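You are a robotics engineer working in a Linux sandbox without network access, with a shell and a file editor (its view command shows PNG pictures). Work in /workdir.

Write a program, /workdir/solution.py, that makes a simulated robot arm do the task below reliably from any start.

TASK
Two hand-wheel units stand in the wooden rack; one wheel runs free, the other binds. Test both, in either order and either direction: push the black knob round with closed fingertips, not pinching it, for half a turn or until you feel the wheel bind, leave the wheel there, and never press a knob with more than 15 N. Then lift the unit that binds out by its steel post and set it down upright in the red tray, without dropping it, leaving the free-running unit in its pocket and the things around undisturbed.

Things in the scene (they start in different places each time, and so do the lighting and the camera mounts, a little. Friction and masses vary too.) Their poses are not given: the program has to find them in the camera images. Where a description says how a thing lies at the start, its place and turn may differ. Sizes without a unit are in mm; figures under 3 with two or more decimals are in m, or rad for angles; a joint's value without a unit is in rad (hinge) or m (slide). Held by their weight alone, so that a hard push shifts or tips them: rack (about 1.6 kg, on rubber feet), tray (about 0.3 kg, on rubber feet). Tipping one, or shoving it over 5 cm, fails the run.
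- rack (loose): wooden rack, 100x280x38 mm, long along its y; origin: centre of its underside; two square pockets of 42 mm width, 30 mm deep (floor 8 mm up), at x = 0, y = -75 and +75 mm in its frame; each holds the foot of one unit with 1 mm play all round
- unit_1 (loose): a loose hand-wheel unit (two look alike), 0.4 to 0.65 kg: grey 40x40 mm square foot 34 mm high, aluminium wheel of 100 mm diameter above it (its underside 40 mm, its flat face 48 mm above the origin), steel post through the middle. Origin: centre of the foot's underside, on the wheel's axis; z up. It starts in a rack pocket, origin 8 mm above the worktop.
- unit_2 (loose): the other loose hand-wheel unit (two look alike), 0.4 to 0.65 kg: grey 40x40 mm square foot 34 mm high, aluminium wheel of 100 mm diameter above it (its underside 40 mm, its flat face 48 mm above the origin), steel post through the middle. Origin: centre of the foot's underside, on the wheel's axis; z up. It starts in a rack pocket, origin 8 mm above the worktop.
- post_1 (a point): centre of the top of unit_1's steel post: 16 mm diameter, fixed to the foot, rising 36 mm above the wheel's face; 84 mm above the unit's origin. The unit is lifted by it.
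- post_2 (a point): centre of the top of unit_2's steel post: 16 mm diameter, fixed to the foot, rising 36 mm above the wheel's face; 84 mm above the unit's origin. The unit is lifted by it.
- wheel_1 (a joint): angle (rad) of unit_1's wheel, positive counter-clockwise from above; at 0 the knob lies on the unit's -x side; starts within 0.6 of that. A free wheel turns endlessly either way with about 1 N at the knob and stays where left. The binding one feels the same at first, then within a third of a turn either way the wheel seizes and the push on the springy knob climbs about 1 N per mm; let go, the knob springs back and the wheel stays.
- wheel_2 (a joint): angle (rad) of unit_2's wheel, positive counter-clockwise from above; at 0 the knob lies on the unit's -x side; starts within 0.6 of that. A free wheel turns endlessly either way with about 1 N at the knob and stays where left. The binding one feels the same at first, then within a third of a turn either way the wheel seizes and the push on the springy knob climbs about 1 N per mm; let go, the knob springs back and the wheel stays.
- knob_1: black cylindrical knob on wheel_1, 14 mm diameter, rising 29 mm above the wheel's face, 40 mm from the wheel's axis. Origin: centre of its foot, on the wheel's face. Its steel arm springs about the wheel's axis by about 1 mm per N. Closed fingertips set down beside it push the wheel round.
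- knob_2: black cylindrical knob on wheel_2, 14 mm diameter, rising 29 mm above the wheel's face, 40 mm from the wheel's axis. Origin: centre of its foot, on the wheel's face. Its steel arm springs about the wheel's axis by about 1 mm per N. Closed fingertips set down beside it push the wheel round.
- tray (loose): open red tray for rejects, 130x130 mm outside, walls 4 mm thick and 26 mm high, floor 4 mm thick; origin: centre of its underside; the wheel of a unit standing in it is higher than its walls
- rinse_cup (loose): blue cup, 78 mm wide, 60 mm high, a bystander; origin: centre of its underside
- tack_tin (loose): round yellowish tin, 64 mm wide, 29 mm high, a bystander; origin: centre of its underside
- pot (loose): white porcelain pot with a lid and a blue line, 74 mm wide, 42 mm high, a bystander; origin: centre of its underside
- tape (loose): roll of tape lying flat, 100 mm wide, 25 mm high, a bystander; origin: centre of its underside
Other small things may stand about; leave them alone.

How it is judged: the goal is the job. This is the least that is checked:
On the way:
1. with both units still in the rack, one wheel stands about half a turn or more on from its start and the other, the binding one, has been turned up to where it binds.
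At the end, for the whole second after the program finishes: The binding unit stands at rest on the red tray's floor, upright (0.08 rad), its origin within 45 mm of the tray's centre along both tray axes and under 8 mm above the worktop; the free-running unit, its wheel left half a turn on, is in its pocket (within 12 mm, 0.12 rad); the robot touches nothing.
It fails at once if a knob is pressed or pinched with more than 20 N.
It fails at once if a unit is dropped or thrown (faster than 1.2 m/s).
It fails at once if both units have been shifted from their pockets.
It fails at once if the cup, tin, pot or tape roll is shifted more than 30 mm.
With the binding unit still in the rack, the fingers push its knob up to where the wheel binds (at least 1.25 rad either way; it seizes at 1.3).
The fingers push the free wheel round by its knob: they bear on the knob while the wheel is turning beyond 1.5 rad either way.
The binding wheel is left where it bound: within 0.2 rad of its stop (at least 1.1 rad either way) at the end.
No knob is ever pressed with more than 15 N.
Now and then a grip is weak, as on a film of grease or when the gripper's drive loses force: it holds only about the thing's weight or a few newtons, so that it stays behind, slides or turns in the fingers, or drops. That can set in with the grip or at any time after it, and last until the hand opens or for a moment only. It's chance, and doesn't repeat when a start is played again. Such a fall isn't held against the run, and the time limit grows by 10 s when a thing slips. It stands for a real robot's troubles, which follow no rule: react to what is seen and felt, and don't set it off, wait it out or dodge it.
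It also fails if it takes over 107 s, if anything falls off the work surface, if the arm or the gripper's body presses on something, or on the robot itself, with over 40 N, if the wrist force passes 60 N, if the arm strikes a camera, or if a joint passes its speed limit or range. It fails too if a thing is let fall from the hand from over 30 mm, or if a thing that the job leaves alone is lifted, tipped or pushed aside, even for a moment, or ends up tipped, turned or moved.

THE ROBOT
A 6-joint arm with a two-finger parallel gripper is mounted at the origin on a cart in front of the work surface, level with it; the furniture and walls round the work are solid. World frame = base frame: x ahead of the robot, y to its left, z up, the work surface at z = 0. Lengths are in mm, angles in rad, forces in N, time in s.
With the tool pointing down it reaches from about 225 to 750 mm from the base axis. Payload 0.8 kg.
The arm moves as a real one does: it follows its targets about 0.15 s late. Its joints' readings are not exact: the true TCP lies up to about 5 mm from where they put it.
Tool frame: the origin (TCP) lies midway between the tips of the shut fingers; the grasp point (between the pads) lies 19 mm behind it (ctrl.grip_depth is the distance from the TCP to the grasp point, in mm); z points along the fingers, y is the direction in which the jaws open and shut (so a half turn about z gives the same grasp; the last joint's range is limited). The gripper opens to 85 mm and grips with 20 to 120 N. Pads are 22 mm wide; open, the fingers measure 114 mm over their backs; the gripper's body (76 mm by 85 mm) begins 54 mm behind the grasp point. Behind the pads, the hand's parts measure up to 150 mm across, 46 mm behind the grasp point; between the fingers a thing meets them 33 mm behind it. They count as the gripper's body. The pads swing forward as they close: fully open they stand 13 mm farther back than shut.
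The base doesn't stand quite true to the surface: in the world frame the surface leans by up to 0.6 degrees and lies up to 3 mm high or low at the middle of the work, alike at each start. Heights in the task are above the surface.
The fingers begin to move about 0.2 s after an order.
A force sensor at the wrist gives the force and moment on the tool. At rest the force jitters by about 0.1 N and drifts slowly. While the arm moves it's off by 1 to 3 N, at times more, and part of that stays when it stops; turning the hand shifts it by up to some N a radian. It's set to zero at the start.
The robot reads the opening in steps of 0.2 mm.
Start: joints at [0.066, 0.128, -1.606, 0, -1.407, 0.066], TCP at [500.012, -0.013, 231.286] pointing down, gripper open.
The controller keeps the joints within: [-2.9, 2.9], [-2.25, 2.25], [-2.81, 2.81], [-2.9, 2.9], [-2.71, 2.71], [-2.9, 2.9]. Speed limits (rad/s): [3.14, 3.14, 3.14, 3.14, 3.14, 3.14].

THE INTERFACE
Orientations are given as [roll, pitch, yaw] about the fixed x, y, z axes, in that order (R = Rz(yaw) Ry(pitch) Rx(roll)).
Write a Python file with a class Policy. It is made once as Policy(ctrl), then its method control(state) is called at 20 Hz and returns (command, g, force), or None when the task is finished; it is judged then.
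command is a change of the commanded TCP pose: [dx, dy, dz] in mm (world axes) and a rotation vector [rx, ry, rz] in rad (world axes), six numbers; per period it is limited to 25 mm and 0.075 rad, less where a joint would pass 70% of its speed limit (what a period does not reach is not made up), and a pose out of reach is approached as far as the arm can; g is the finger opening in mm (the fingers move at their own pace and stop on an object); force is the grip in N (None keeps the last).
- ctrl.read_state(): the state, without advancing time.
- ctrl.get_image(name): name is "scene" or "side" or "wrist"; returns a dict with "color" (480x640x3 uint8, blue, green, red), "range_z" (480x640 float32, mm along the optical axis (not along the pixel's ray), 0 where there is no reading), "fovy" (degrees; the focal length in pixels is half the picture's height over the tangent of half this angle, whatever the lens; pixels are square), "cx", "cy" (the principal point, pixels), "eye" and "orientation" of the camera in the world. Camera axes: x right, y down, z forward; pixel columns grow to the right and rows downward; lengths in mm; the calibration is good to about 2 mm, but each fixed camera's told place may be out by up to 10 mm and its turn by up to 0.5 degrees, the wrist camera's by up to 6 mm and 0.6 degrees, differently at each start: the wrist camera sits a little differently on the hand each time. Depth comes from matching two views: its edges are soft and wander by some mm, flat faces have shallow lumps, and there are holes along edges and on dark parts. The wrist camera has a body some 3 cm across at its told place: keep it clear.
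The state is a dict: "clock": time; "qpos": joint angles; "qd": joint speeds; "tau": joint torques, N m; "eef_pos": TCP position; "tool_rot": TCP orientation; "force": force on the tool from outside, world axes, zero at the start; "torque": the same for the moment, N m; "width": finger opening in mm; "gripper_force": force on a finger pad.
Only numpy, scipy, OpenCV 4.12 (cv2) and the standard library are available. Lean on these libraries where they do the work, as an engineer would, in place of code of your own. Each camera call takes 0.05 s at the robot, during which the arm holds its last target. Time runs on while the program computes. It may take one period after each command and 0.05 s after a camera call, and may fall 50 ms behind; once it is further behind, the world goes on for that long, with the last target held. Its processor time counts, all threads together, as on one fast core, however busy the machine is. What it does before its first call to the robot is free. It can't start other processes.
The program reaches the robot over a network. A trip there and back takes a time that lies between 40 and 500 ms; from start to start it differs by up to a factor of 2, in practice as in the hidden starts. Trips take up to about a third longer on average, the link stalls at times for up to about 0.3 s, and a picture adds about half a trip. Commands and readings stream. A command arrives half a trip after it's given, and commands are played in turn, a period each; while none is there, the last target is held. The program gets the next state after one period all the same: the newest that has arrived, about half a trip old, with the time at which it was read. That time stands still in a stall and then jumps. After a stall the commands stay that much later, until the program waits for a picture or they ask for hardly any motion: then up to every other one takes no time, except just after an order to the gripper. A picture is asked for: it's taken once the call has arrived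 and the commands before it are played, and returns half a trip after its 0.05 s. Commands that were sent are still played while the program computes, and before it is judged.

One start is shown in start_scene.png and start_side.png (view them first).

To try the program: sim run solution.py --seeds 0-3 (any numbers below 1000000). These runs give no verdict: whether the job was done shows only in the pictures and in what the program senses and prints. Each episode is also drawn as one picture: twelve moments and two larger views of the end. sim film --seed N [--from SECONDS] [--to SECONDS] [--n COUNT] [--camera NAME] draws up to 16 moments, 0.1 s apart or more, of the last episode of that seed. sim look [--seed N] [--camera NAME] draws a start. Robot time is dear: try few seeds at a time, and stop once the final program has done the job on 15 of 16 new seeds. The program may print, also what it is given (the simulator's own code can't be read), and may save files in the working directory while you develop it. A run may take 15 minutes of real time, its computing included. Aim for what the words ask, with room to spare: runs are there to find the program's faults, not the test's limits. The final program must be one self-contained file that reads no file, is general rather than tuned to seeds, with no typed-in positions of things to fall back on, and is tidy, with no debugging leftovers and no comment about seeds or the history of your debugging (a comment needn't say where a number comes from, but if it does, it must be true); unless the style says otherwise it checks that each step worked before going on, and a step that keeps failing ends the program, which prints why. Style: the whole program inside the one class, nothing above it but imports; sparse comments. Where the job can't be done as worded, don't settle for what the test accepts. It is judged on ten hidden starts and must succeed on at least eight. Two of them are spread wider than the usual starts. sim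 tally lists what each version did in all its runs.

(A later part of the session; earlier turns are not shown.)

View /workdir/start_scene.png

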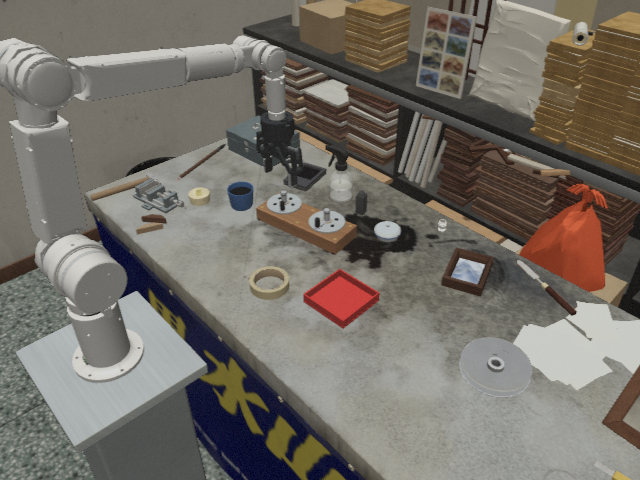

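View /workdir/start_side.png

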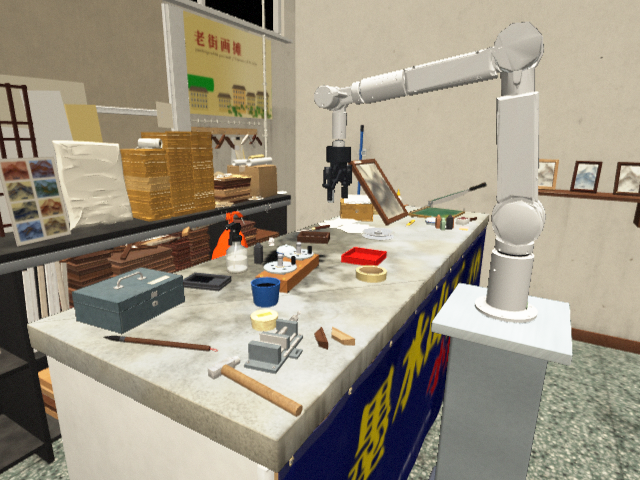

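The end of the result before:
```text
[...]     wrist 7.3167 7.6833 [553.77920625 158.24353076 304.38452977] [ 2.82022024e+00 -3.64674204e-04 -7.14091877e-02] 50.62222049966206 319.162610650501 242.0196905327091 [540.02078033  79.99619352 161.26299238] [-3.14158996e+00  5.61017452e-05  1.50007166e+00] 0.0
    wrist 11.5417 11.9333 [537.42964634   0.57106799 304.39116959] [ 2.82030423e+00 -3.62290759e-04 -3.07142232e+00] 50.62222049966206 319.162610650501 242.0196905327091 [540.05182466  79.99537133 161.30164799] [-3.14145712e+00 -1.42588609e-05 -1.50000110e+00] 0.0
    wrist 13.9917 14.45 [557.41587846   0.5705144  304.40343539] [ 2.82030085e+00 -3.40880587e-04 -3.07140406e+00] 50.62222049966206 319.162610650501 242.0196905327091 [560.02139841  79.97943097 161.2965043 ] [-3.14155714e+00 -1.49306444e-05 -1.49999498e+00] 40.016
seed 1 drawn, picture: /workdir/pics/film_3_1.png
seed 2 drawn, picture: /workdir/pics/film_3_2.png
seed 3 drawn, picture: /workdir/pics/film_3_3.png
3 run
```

```bash
cd /workdir; cat > v.py <<'E'
import pickle,cv2,numpy as np
from scipy.spatial.transform import Rotation as Rot
np.set_printoptions(precision=2,suppress=True,linewidth=150)
def cloud(im):
    f=240/np.tan(np.radians(im['fovy'])/2); v,u=np.mgrid[:480,:640]; z=im['range_z']
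    P=np.dstack([(u-im['cx'])/f*z,(v-im['cy'])/f*z,z])
    return P@Rot.from_euler('xyz',im['orientation']).as_matrix().T+im['eye']
def hv(im,lo=-10,hi=110):
    P=cloud(im); c=cv2.applyColorMap(np.clip((P[...,2]-lo)/(hi-lo)*255,0,255).astype('u1'),cv2.COLORMAP_TURBO); c[im['range_z']==0]=0; return c
if __name__=='__main__':
    log,ims=pickle.load(open('data/probe_1.pkl','rb'))
    sel=[0,3,4,5,6,7]
    cv2.imwrite('a.png',np.vstack([np.hstack([ims[i][1]['color'] for i in sel[:3]]),np.hstack([hv(ims[i][1]) for i in sel[:3]])]))
    cv2.imwrite('b.png',np.vstack([np.hstack([ims[i][1]['color'] for i in sel[3:]]),np.hstack([hv(ims[i][1],-10,210) for i in sel[3:]])]))
    log,ims=pickle.load(open('data/probe_0.pkl','rb'))
    p=np.array([500,0,231.]);y=0
    for i,(st,c,g) in enumerate(log):
        p=p+c[:3];y+=c[5]
        if i%3==0: print(i,round(st['clock'],2),p,round(y,2),st['eef_pos'],st['tool_rot'][2].round(2),st['force'],st['torque'],st['width'])
E
python3 v.py
```

View /workdir/a.png

View /workdir/b.png

```text
0 0.0 [500.29   0.58 231.  ] 0.0 [500.     0.06 231.06] -0.0 [0. 0. 0.] [-0.  0.  0.] 85.4
3 0.95 [504.16   8.32 231.  ] 0.0 [500.     0.02 231.06] -0.0 [0.09 0.09 0.11] [ 0.01  0.01 -0.01] 85.4
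6 1.09 [511.27  22.54 231.  ] 0.0 [500.33   0.34 231.37] -0.0 [-0.27 -0.49  0.45] [-0.03  0.01 -0.  ] 85.4
9 1.23 [520.  40. 231.] 0.0 [503.1    5.26 231.67] -0.0 [-0.6  -0.43  0.42] [-0.04  0.02  0.  ] 74.42
12 1.39 [528.73  57.46 231.  ] 0.0 [509.43  18.23 231.43] -0.0 [ 0.08 -0.69 -0.61] [-0.01  0.01  0.  ] 51.484
15 1.55 [535.84  71.68 231.  ] 0.0 [518.12  35.96 231.3 ] 0.0 [ 0.18 -0.2  -0.33] [-0.01  0.    0.01] 26.84
18 1.7 [539.71  79.42 231.  ] 0.0 [526.75  53.36 231.22] 0.0 [-0.08 -0.24 -0.29] [ 0.01 -0.   -0.  ] 3.416
21 1.85 [540.  80. 231.] 0.0 [533.85  67.72 231.19] 0.0 [ 0.24 -0.03 -0.5 ] [ 0.01 -0.02 -0.02] 0.0
24 1.98 [540.  80. 231.] 0.0 [537.95  75.93 231.19] 0.0 [-0.08  0.28 -0.42] [ 0.02 -0.01  0.01] 0.0
27 2.15 [540.  80. 231.] 0.0 [539.72  79.55 231.2 ] 0.0 [-0.16 -0.67 -0.29] [ 0.02 -0.01  0.01] 0.0
30 2.28 [540.  80. 231.] 0.0 [539.87  79.72 231.36] -0.0 [-0.12 -0.51  0.11] [ 0.01 -0.    0.  ] 0.0
33 2.7 [540.    80.   229.04] 0.0 [540.01  79.91 231.32] -0.0 [-0.31 -0.52  0.22] [-0.    0.01  0.  ] 0.0
36 2.88 [540.    80.   220.06] 0.0 [540.01  79.97 231.3 ] -0.0 [-0.12 -0.38 -0.09] [-0.01  0.   -0.01] 0.0
39 3.03 [540.    80.   206.36] 0.0 [540.32  80.06 230.56] -0.0 [-0.03 -0.58  0.51] [0.01 0.01 0.  ] 0.0
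42 3.17 [540.    80.   190.77] 0.0 [540.46  80.07 224.11] -0.0 [ 0.37 -0.06  0.42] [-0.01 -0.   -0.01] 0.0
45 3.33 [540.    80.   176.12] 0.0 [540.11  80.   209.85] 0.0 [ 0.46 -0.54  0.35] [0. 0. 0.] 0.0
48 3.48 [540.    80.   165.25] 0.0 [539.96  79.99 194.85] 0.0 [-0.16 -0.15  0.26] [-0.   -0.01  0.01] 0.0
51 3.63 [540.  80. 161.] 0.0 [539.94  79.96 180.71] -0.0 [-0.01 -0.26  0.07] [-0.01 -0.02  0.01] 0.0
54 3.75 [540.  80. 161.] 0.0 [539.96  79.99 171.49] -0.0 [-0.52  0.02  0.49] [-0.02  0.    0.01] 0.0
57 3.92 [540.  80. 161.] 0.0 [539.86  79.93 162.86] -0.0 [0.15 0.03 0.31] [-0.02  0.   -0.02] 0.0
60 4.08 [540.  80. 161.] 0.0 [540.06  79.97 161.66] -0.0 [ 0.41 -0.41  0.13] [-0.01  0.    0.01] 0.0
63 4.22 [540.  80. 161.] 0.0 [540.15  80.02 161.6 ] 0.0 [ 0.38 -0.24  0.28] [ 0.01 -0.    0.01] 0.0
66 4.64 [540.  80. 161.] 0.03 [540.01  79.98 161.26] -0.0 [ 0.41 -0.11  0.75] [-0.01  0.   -0.  ] 0.0
69 4.73 [540.  80. 161.] 0.12 [540.01  79.99 161.26] -0.0 [ 0.47 -0.03  0.7 ] [-0.  0.  0.] 0.0
72 4.96 [540.  80. 161.] 0.25 [540.04  80.   161.31] 0.02 [ 0.02 -0.29  0.01] [-0.01  0.01  0.01] 0.0
75 5.11 [540.  80. 161.] 0.41 [540.03  79.99 161.3 ] 0.04 [ 0.36 -0.66 -0.27] [ 0.01 -0.    0.01] 0.0
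78 5.26 [540.  80. 161.] 0.59 [540.    80.   161.28] 0.12 [ 0.28 -0.18  0.23] [-0.   -0.    0.02] 0.0
81 5.4 [540.  80. 161.] 0.78 [540.01  79.98 161.27] 0.24 [-0.21  0.41  0.25] [-0.02  0.   -0.01] 0.0
84 5.56 [540.  80. 161.] 0.97 [540.02  79.97 161.28] 0.41 [-0.72  0.45  0.59] [0.01 0.01 0.01] 0.0
87 5.67 [540.  80. 161.] 1.15 [540.    79.98 161.28] 0.55 [ 0.35 -0.46 -0.07] [-0.    0.   -0.01] 0.0
90 5.84 [540.  80. 161.] 1.3 [540.02  79.97 161.28] 0.75 [-0.09 -0.1   0.48] [ 0.01 -0.01  0.02] 0.0
93 6.01 [540.  80. 161.] 1.42 [540.    79.98 161.27] 0.96 [-0.12  0.02 -0.09] [-0.01 -0.01 -0.01] 0.0
96 6.12 [540.  80. 161.] 1.49 [540.    79.99 161.28] 1.1 [ 0.09 -0.2   0.34] [-0.01 -0.01 -0.01] 0.0
99 6.31 [540.  80. 161.] 1.5 [540.02  79.99 161.28] 1.29 [ 0.15 -0.02 -0.25] [ 0.01  0.   -0.  ] 0.0
102 6.46 [540.  80. 161.] 1.5 [540.02  80.   161.28] 1.41 [-0.49  0.14  0.19] [-0.01 -0.01 -0.  ] 0.0
105 6.6 [540.  80. 161.] 1.5 [540.    79.99 161.25] 1.47 [-0.5  -0.45 -0.15] [-0.   -0.01  0.  ] 0.0
108 6.75 [540.  80. 161.] 1.5 [540.    80.01 161.27] 1.5 [ 0.33  0.13 -0.05] [ 0.01 -0.01 -0.  ] 0.0
111 6.91 [540.  80. 161.] 1.5 [540.01  79.97 161.29] 1.5 [0.2  0.08 0.01] [-0.01 -0.   -0.  ] 0.0
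114 7.33 [540.  80. 161.] 1.47 [540.01  79.96 161.27] 1.5 [0.22 0.02 0.08] [-0.01 -0.01  0.  ] 0.0
117 7.5 [540.  80. 161.] 1.4 [540.02  79.99 161.29] 1.5 [ 0.05 -0.02  0.13] [ 0.01 -0.01  0.01] 0.0
120 7.62 [540.  80. 161.] 1.31 [540.02  79.97 161.3 ] 1.48 [-0.12 -0.07  0.09] [-0.01  0.    0.01] 0.0
123 7.8 [540.  80. 161.] 1.19 [540.    79.99 161.27] 1.42 [-0.32  0.13  0.07] [ 0.01 -0.    0.02] 0.0
126 7.94 [540.  80. 161.] 1.04 [540.01  79.98 161.29] 1.34 [-0.21 -0.33  0.2 ] [-0.    0.02 -0.01] 0.0
129 8.1 [540.  80. 161.] 0.88 [540.    79.99 161.24] 1.22 [ 0.39 -0.32  1.13] [ 0.01 -0.01 -0.  ] 0.0
132 8.25 [540.  80. 161.] 0.7 [540.04  80.01 161.3 ] 1.09 [-0.11  0.31  0.17] [ 0. -0.  0.] 0.0
135 8.39 [540.  80. 161.] 0.51 [540.02  79.99 161.31] 0.95 [ 0.6  -0.09 -0.23] [-0.01 -0.02 -0.01] 0.0
138 8.53 [540.  80. 161.] 0.31 [540.01  79.99 161.26] 0.79 [0.41 0.22 0.27] [-0.   -0.01  0.01] 0.0
141 8.69 [540.  80. 161.] 0.1 [540.02  79.98 161.3 ] 0.59 [ 0.13 -0.51 -0.29] [ 0.    0.01 -0.01] 0.0
144 8.82 [540.  80. 161.] -0.1 [540.02  79.99 161.28] 0.42 [ 0.04 -0.44  0.16] [ 0.01 -0.01  0.  ] 0.0
147 9.0 [540.  80. 161.] -0.31 [540.    80.01 161.26] 0.19 [-0.69 -0.18  0.24] [-0.    0.   -0.01] 0.0
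150 9.13 [540.  80. 161.] -0.51 [540.02  80.02 161.28] 0.01 [-0.06 -1.1  -0.6 ] [0.   0.01 0.  ] 0.0
153 9.28 [540.  80. 161.] -0.7 [540.03  79.99 161.3 ] -0.19 [ 0.48 -0.48 -0.35] [-0.    0.01 -0.  ] 0.0
156 9.45 [540.  80. 161.] -0.88 [540.01  79.98 161.26] -0.42 [ 0.16 -0.27  0.33] [0. 0. 0.] 0.0
159 9.6 [540.  80. 161.] -1.04 [540.02  79.97 161.29] -0.62 [ 0.31 -0.92 -0.31] [-0.    0.   -0.01] 0.0
162 9.71 [540.  80. 161.] -1.19 [540.02  79.96 161.27] -0.75 [ 0.7  -0.94  0.15] [0.01 0.01 0.  ] 0.0
165 9.87 [540.  80. 161.] -1.31 [540.02  79.95 161.3 ] -0.93 [-0.09 -0.15 -0.19] [ 0.01 -0.   -0.  ] 0.0
168 10.03 [540.  80. 161.] -1.4 [540.01  79.96 161.29] -1.07 [-0.36  0.6   0.73] [0.   0.01 0.01] 0.0
171 10.18 [540.  80. 161.] -1.47 [540.03  79.98 161.29] -1.21 [-0.1  -0.14  0.14] [-0.01 -0.02  0.  ] 0.0
174 10.35 [540.  80. 161.] -1.5 [540.03  79.99 161.3 ] -1.34 [-0.28 -0.24 -0.14] [0.01 0.   0.  ] 0.0
177 10.49 [540.  80. 161.] -1.5 [540.01  79.99 161.28] -1.42 [-0.64 -0.59 -0.28] [-0.   -0.01  0.01] 0.0
180 10.63 [540.  80. 161.] -1.5 [540.    79.98 161.25] -1.47 [-0.13 -0.29 -0.62] [-0.    0.01  0.  ] 0.0
183 10.8 [540.  80. 161.] -1.5 [540.01  80.   161.27] -1.5 [ 0.03 -0.25  0.35] [-0.   -0.01  0.  ] 0.0
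186 10.95 [540.  80. 161.] -1.5 [540.02  79.96 161.29] -1.5 [ 0.06 -0.47  0.15] [0.01 0.   0.01] 0.0
189 11.4 [540.25  80.   161.  ] -1.5 [540.02  79.97 161.28] -1.5 [ 0.3  -0.43 -0.04] [ 0.01 -0.01  0.  ] 0.0
192 11.56 [541.48  80.   161.  ] -1.5 [540.    80.   161.28] -1.5 [ 0.07 -0.4   0.06] [ 0.01 -0.01  0.01] 0.0
195 11.71 [543.51  80.   161.  ] -1.5 [539.98  79.98 161.06] -1.5 [ 0.17 -0.64  0.23] [ 0.01 -0.    0.01] 0.0
198 11.82 [546.09  80.   161.  ] -1.5 [540.3   80.07 160.56] -1.5 [ 0.06 -0.7   0.35] [0.01 0.   0.02] 15.86
201 12.02 [549.  80. 161.] -1.5 [542.88  80.55 161.01] -1.5 [-0.02 -0.37  0.1 ] [0.02 0.   0.01] 40.016
204 12.15 [551.99  80.   161.  ] -1.5 [545.02  80.43 161.14] -1.5 [ 0.02  0.09 -0.02] [ 0.01 -0.01 -0.02] 40.016
207 12.28 [554.81  80.   161.  ] -1.5 [547.47  80.19 161.18] -1.5 [-0.06 -0.49  0.15] [ 0.01 -0.    0.01] 40.016
210 12.47 [557.24  80.   161.  ] -1.5 [550.67  80.02 161.22] -1.5 [-0.26 -0.71 -0.01] [-0.    0.01  0.  ] 40.016
213 12.6 [559.03  80.   161.  ] -1.5 [553.25  79.98 161.29] -1.5 [-0.48 -0.68 -0.38] [ 0.01 -0.01  0.02] 40.016
216 12.77 [559.93  80.   161.  ] -1.5 [556.17  79.96 161.29] -1.5 [-0.16 -0.24  0.17] [-0.   -0.01  0.  ] 40.016
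219 12.92 [560.  80. 161.] -1.5 [558.24  79.95 161.28] -1.5 [-0.59 -0.4   0.1 ] [ 0.01 -0.    0.01] 40.016
222 13.04 [560.  80. 161.] -1.5 [559.37  79.98 161.29] -1.5 [-0.15 -0.23 -0.06] [ 0.01 -0.01  0.  ] 40.016
225 13.2 [560.  80. 161.] -1.5 [559.92  79.98 161.29] -1.5 [-0.29 -0.28 -0.07] [ 0.02 -0.01  0.02] 40.016
228 13.34 [560.  80. 161.] -1.5 [559.96  79.98 161.29] -1.5 [-0.27 -0.53  0.14] [ 0.   -0.01  0.01] 40.016
```

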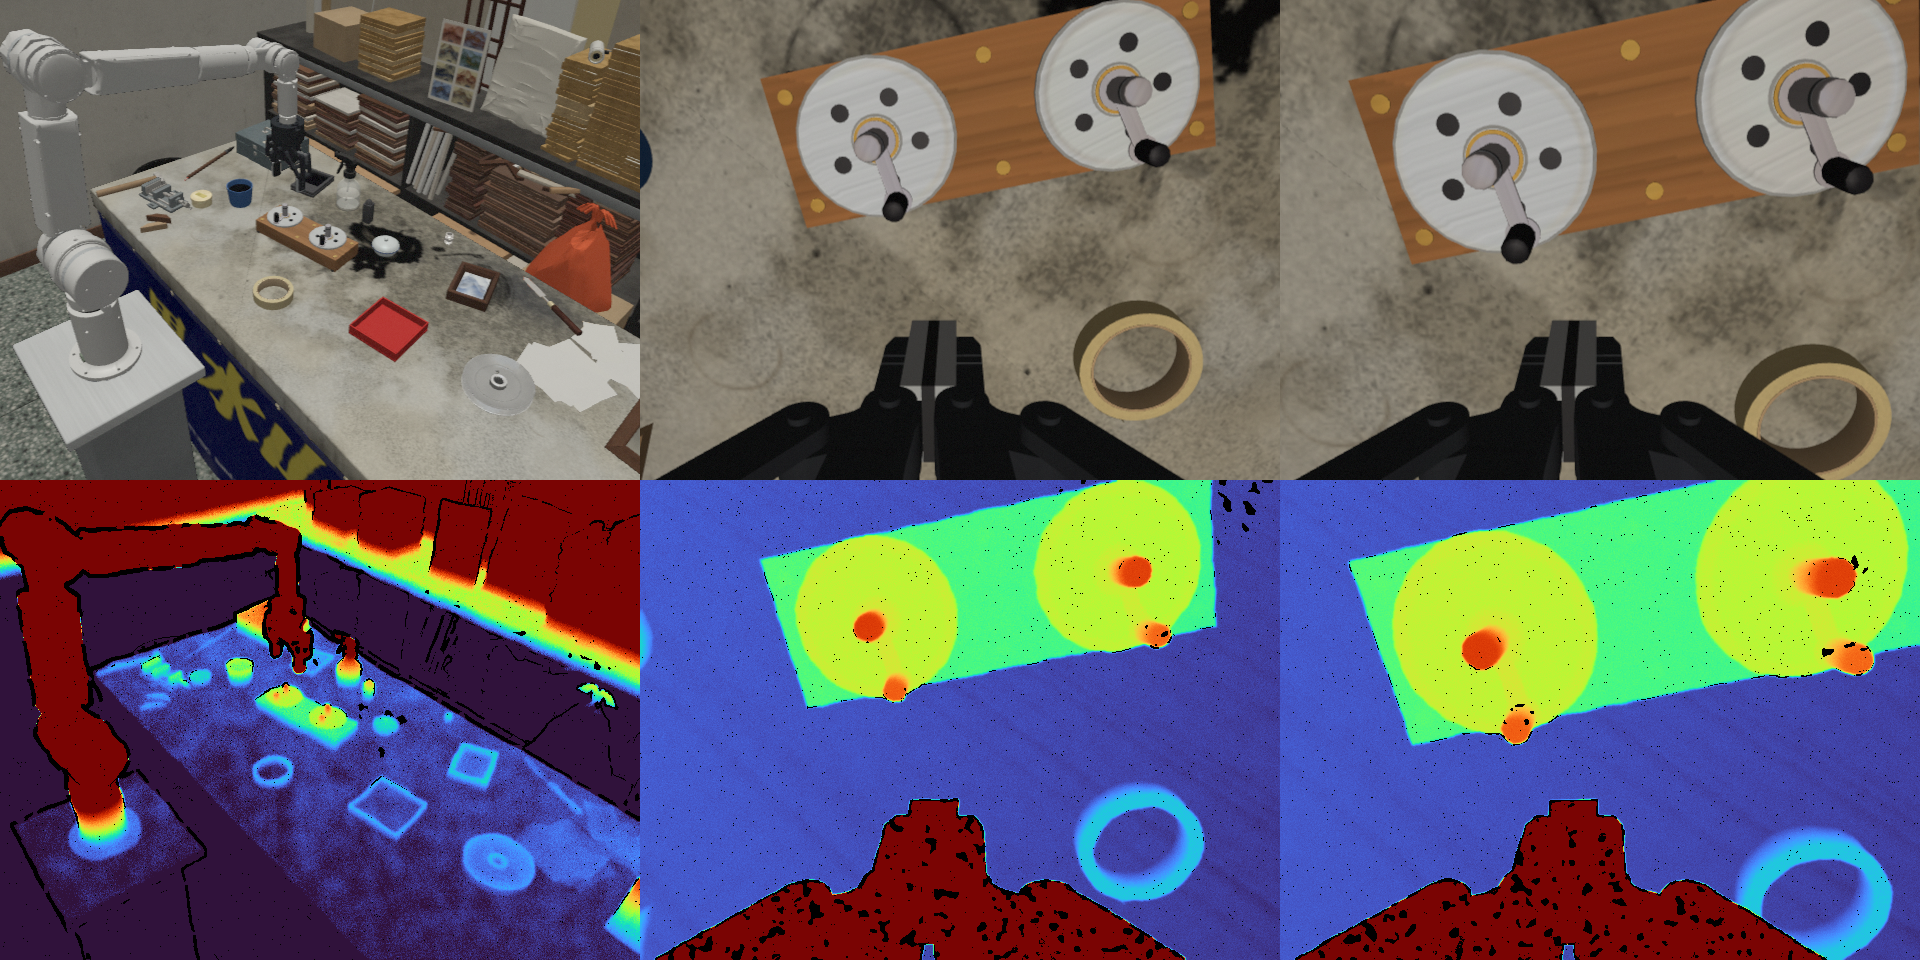

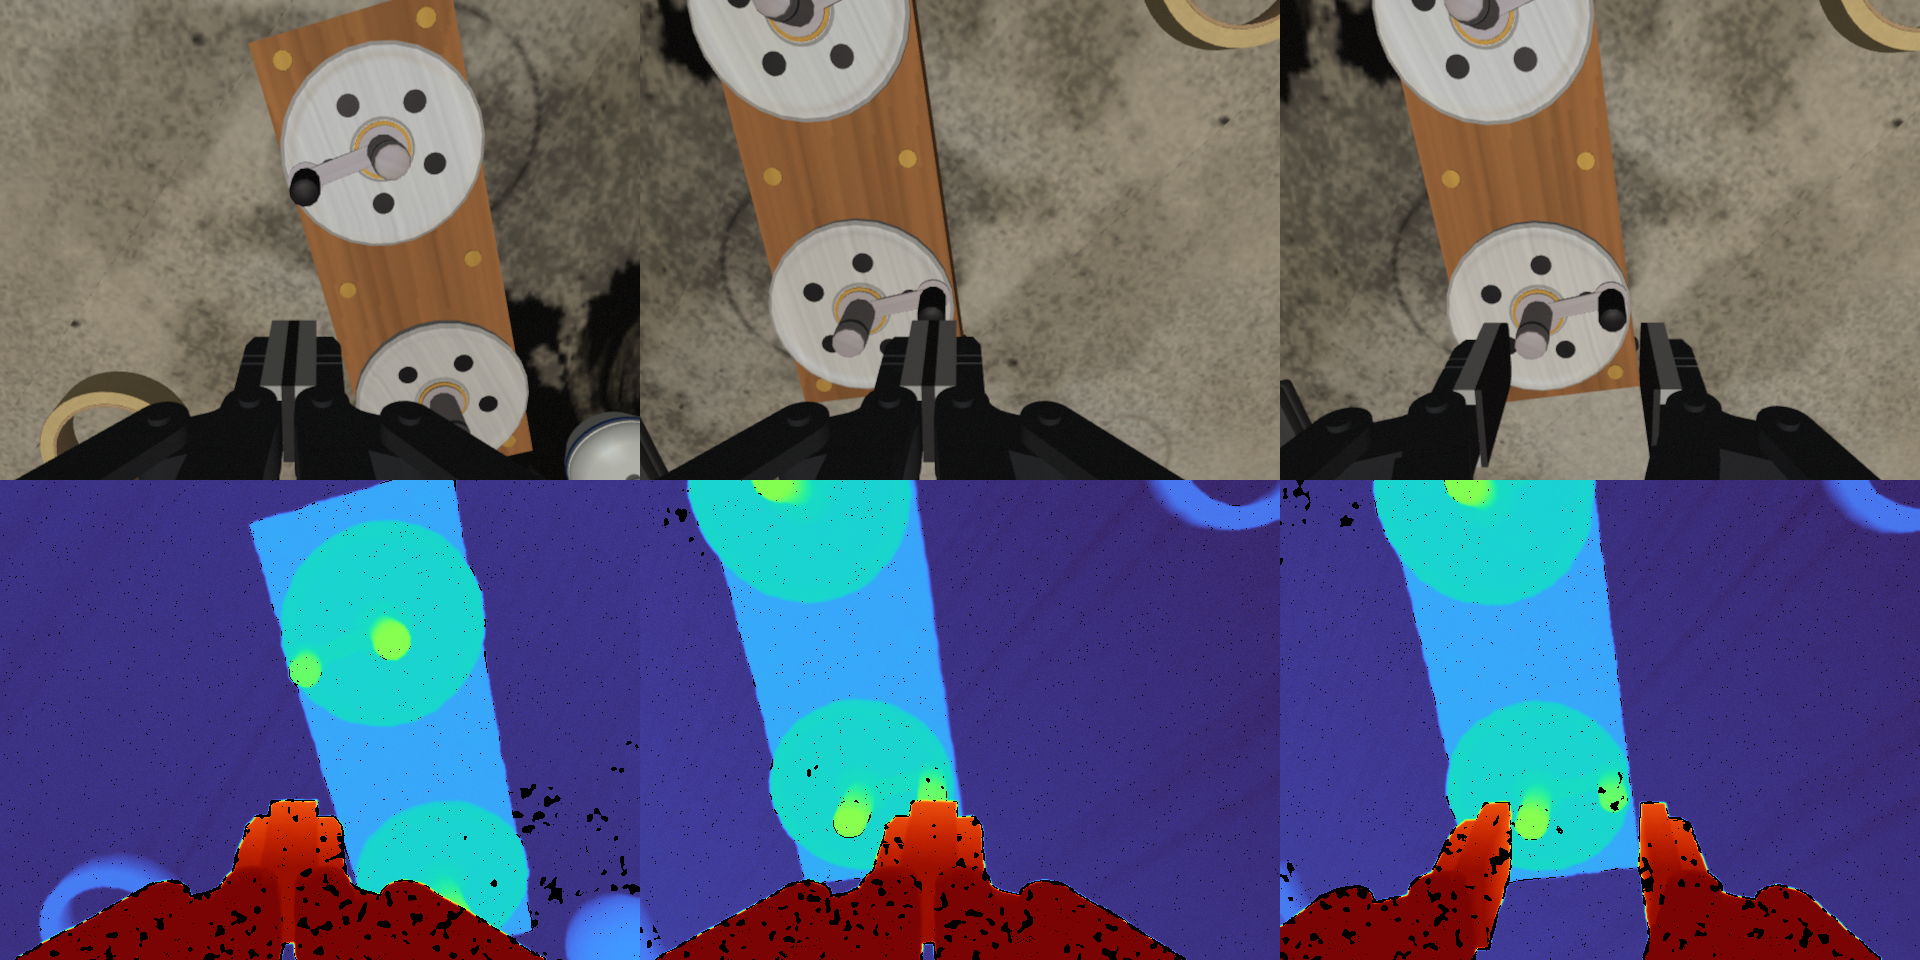

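```bash
cd /workdir; cat > an.py <<'E'
from v import *
for k in range(3):
    log,ims=pickle.load(open(f'data/probe_{k}.pkl','rb')); print('run',k)
    for n,im,st in ims:
        P=cloud(im); ok=im['range_z']>0
        m=ok&(abs(P[...,2])<15)&(P[...,0]>300)&(P[...,0]<750)&(abs(P[...,1])<400)
        Q=P[m]; 
        for t in (8,4,2,2):
            A=np.c_[Q[:,0]-550,Q[:,1]-80,np.ones(len(Q))]; c=np.linalg.lstsq(A,Q[:,2],rcond=None)[0]; r=Q[:,2]-A@c; Q=Q[abs(r)<t]
        h=P[...,2]-(c[0]*(P[...,0]-550)+c[1]*(P[...,1]-80)+c[2])
        s=f'{n} plane {np.degrees(c[:2])} {c[2]:.1f} sd {r.std():.2f}'
        if n=='wrist':
            s+=' face %.1f'%np.median(h[ok&(abs(h-56)<6)])
            N,L,S,_=cv2.connectedComponentsWithStats((ok&(h>80)&(h<100)).astype('u1'))
            for i in range(1,N):
                if S[i,4]>200:
                    q=P[L==i];hh=h[L==i];t=np.percentile(hh,80); s+=f' | {q[hh>t-3,:2].mean(0)} {t:.1f}'
        print(s)
        if n=='wrist' and st['width']<1:
            T=(P-st['eef_pos'])@Rot.from_euler('xyz',st['tool_rot']).as_matrix()
            m=ok&(im['range_z']<185)&(T[...,2]>-45)&(abs(T[...,1])<30)&(T[...,2]<15)
            q=T[m]
            if st['clock']<3.5:
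              for z in range(-40,10,3):
                w=q[(q[:,2]>z)&(q[:,2]<z+3)]
                if len(w)>10: print('   ',z,len(w),np.percentile(w[:,0],[5,50,95]),np.percentile(w[:,1],[1,99]))
            print('    tip',np.percentile(q[:,2],[98,99.5]),np.median(q[(q[:,2]>-25)&(q[:,2]<-8)],0))
log,ims=pickle.load(open(f'data/probe_1.pkl','rb'))
im=ims[3][1]
a=cv2.resize(im['color'][300:420,220:370],None,fx=6,fy=6,interpolation=cv2.INTER_NEAREST)
z=im['range_z'][300:420,220:370]; b=cv2.applyColorMap(np.clip((z-110)*4,0,255).astype('u1'),cv2.COLORMAP_TURBO); b[z==0]=0
cv2.imwrite('a.png',np.hstack([np.clip(a*2.,0,255).astype('u1'),cv2.resize(b,None,fx=6,fy=6,interpolation=cv2.INTER_NEAREST)]))
E
python3 an.py
```

View /workdir/a.png

```text
run 0
scene plane [0.62 0.95] 2.0 sd 1.11
side plane [0.81 0.67] -7.4 sd 0.98
wrist plane [0.43 0.03] -3.1 sd 0.78 face 55.1 | [577.49 128.5 ] 92.5 | [552.91 -18.35] 92.6 | [538.2  126.56] 85.5 | [514.75  -8.19] 85.5
wrist plane [0.35 0.05] -3.0 sd 0.78 face 55.4 | [578.02 129.14] 92.9 | [553.42 -16.99] 92.7 | [538.73 128.22] 85.6 | [515.44  -6.93] 85.6
    -40 1208 [-14.59  -0.01   5.01] [-18.69  18.17]
    -37 530 [-14.36   4.21   4.99] [-21.08  20.88]
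    -34 489 [-0.25  4.12  4.96] [-20.32  15.99]
    -31 617 [-0.29  2.73  4.74] [-17.31  15.1 ]
    -28 602 [-0.45  3.23  4.65] [-19.94  14.67]
    -25 529 [-1.85  3.62  4.69] [-18.12  17.57]
    -22 595 [-0.52  3.48  4.72] [-11.88  14.6 ]
    -19 486 [-0.27  3.42  4.68] [-12.55  14.23]
    -16 431 [-0.42  3.76  4.69] [-12.24  15.3 ]
    -13 431 [-0.46  3.3   4.79] [-12.22  15.06]
    -10 329 [-0.75  4.12  4.85] [-13.24  15.75]
    -7 160 [-6.8   4.04  4.8 ] [-14.95  18.72]
    -4 64 [-21.01  -1.6    3.69] [-18.29  15.58]
    -1 24 [-54.06   0.8    2.49] [-14.91  17.62]
    2 17 [-24.12  -3.81   0.54] [-25.06  15.8 ]
    5 16 [-36.11  -6.94  -1.15] [-18.9   23.72]
    tip [-4.41  5.42] [  3.61   2.09 -17.5 ]
wrist plane [0.35 0.05] -3.1 sd 0.73 face 55.4 | [577.99 129.47] 92.7 | [553.08 -16.45] 92.7 | [538.13 128.77] 85.7 | [514.91  -7.07] 85.6
    tip [-4.77  4.27] [  3.48   1.41 -17.45]
wrist plane [0.68 0.25] -3.0 sd 0.73 face 55.4 | [585.03 126.02] 92.7 | [545.67 124.81] 85.8
    tip [-4.63  5.22] [  3.65   1.84 -17.7 ]
wrist plane [0.1  0.37] -3.2 sd 0.73 face 55.4 | [556.29  -8.85] 92.8 | [518.28   1.4 ] 85.7 | [580.94 137.21] 92.6
    tip [-4.54  3.87] [  3.76   1.73 -17.45]
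wrist plane [0.1  0.38] -3.2 sd 0.73 face 55.4 | [556.73  -8.77] 92.9 | [518.93   1.29] 85.8 | [581.11 137.16] 92.7 | [542.39 135.67] 85.5
run 1
scene plane [0.71 0.22] -2.1 sd 1.11
side plane [0.49 0.05] 7.6 sd 0.99
wrist plane [0.17 0.6 ] 0.3 sd 0.78 face 55.4 | [608.44 -24.35] 92.8 | [578.91 120.97] 92.8 | [573.6  -42.54] 85.8 | [541.03 108.16] 85.5
wrist plane [0.16 0.61] -0.0 sd 0.78 face 55.5 | [609.48 -23.17] 92.8 | [580.45 121.83] 92.7 | [574.43 -41.73] 85.7 | [542.7  109.87] 85.7
    -40 498 [-4.02  9.18  9.82] [-17.83  16.66]
    -37 489 [5.12 9.07 9.82] [-25.18  13.96]
    -34 607 [4.33 8.6  9.72] [-23.03  14.02]
    -31 528 [4.42 7.81 9.74] [-13.5   13.92]
    -28 553 [4.66 8.65 9.82] [-13.84  13.26]
    -25 543 [4.38 6.68 9.67] [-17.71  14.02]
    -22 563 [-0.44  5.96  9.7 ] [-14.34  14.91]
    -19 408 [4.54 8.9  9.77] [-15.24  14.03]
    -16 372 [3.79 8.81 9.68] [-15.77  14.29]
    -13 300 [4.42 8.9  9.76] [-13.41  14.01]
    -10 137 [-8.95  8.72  9.34] [-17.04  15.67]
    -7 51 [-4.02  6.71  8.33] [-16.62  15.  ]
    -4 25 [-13.99   0.93   6.78] [-17.32  18.24]
    -1 15 [-17.35  -0.36   5.34] [-24.65  14.96]
    2 11 [-9.24 -1.6   3.03] [-16.76   6.88]
    5 19 [-18.73  -1.81   2.12] [-17.81  16.65]
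    8 16 [-22.49  -4.24   0.82] [-19.42  16.56]
    tip [-6.06  7.96] [  8.71   0.9  -18.77]
wrist plane [0.15 0.61] -0.1 sd 0.72 face 55.5 | [609.5  -23.65] 92.8 | [580.27 121.66] 92.8 | [574.54 -41.68] 85.8 | [542.61 110.02] 85.8
    tip [-5.53  6.65] [  8.53   1.08 -18.22]
wrist plane [0.12 0.1 ] -0.1 sd 0.72 face 55.4 | [581.68 121.39] 92.8 | [544.05 109.37] 85.7
    tip [-6.95  5.25] [  8.62   0.81 -18.11]
wrist plane [0.63 0.6 ] -0.0 sd 0.73 face 55.5 | [609.95 -18.22] 92.7 | [542.95 109.61] 85.7 | [580.43 123.5 ] 92.6
    tip [-3.92  8.45] [  8.58   1.11 -18.05]
wrist plane [0.63 0.6 ] -0.2 sd 0.73 face 55.5 | [609.9  -18.97] 92.8 | [543.15 110.91] 85.6 | [580.93 123.3 ] 92.5
run 2
scene plane [0.7  0.68] 3.4 sd 1.11
side plane [0.21 0.33] -3.6 sd 1.01
wrist plane [0.17 0.48] -1.6 sd 0.78 face 55.5 | [599.38  34.08] 85.8 | [554.76 166.33] 88.2 | [532.2  140.39] 85.6
wrist plane [0.17 0.48] -1.7 sd 0.77 face 55.5 | [637.4   48.13] 92.9 | [600.69  35.16] 85.8 | [556.5  172.83] 92.9 | [532.21 140.73] 85.8
    -40 1162 [-12.55   4.14   6.82] [-16.91  12.23]
    -37 482 [-1.13  6.4   7.08] [-16.5   15.33]
    -34 567 [1.75 5.82 6.93] [-17.24  18.55]
    -31 604 [1.67 3.05 6.79] [-19.83  16.26]
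    -28 575 [1.64 5.82 6.88] [-17.85  14.67]
    -25 529 [1.74 5.79 6.81] [-16.29   9.87]
    -22 512 [1.45 5.58 6.76] [-18.65   9.91]
    -19 476 [1.66 5.73 6.75] [-16.26   9.64]
    -16 400 [1.9  5.74 6.67] [-17.76   9.4 ]
    -13 383 [1.68 5.79 6.89] [-16.88   9.42]
    -10 234 [1.18 6.11 6.69] [-15.71  10.38]
    -7 62 [-11.01   5.17   6.11] [-18.06  16.32]
    -4 39 [-11.56   3.59   4.95] [-21.21  10.46]
    -1 18 [-7.05  0.65  3.19] [-11.1    9.84]
    2 12 [-23.05  -4.42   1.07] [-19.97  20.76]
    5 14 [-22.69  -2.18   0.09] [-17.01  20.38]
    8 14 [-28.15  -6.52  -1.67] [-24.22  19.07]
    tip [-5.88  7.44] [  5.81  -3.08 -17.82]
wrist plane [0.17 0.49] -1.7 sd 0.73 face 55.5 | [637.48  48.53] 93.0 | [600.44  35.3 ] 85.7 | [556.55 172.07] 92.7 | [532.94 140.6 ] 85.6
    tip [-5.71  8.19] [  5.92  -2.69 -17.91]
wrist plane [0.25 0.11] -1.7 sd 0.72 face 55.5 | [556.68 164.99] 93.0 | [533.2  133.71] 85.9 | [637.72  41.06] 92.6 | [600.65  27.42] 85.6
    tip [-6.11  8.82] [  5.8   -2.97 -17.61]
wrist plane [0.5  0.57] -1.7 sd 0.73 face 55.5 | [607.59  35.45] 85.8 | [644.99  48.91] 92.7
    tip [-4.7  7.7] [  5.79  -3.09 -17.38]
wrist plane [0.51 0.58] -1.9 sd 0.73 face 55.5 | [607.97  35.35] 85.8 | [645.02  48.59] 92.8 | [540.18 141.35] 85.7 | [563.94 173.34] 92.6
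```

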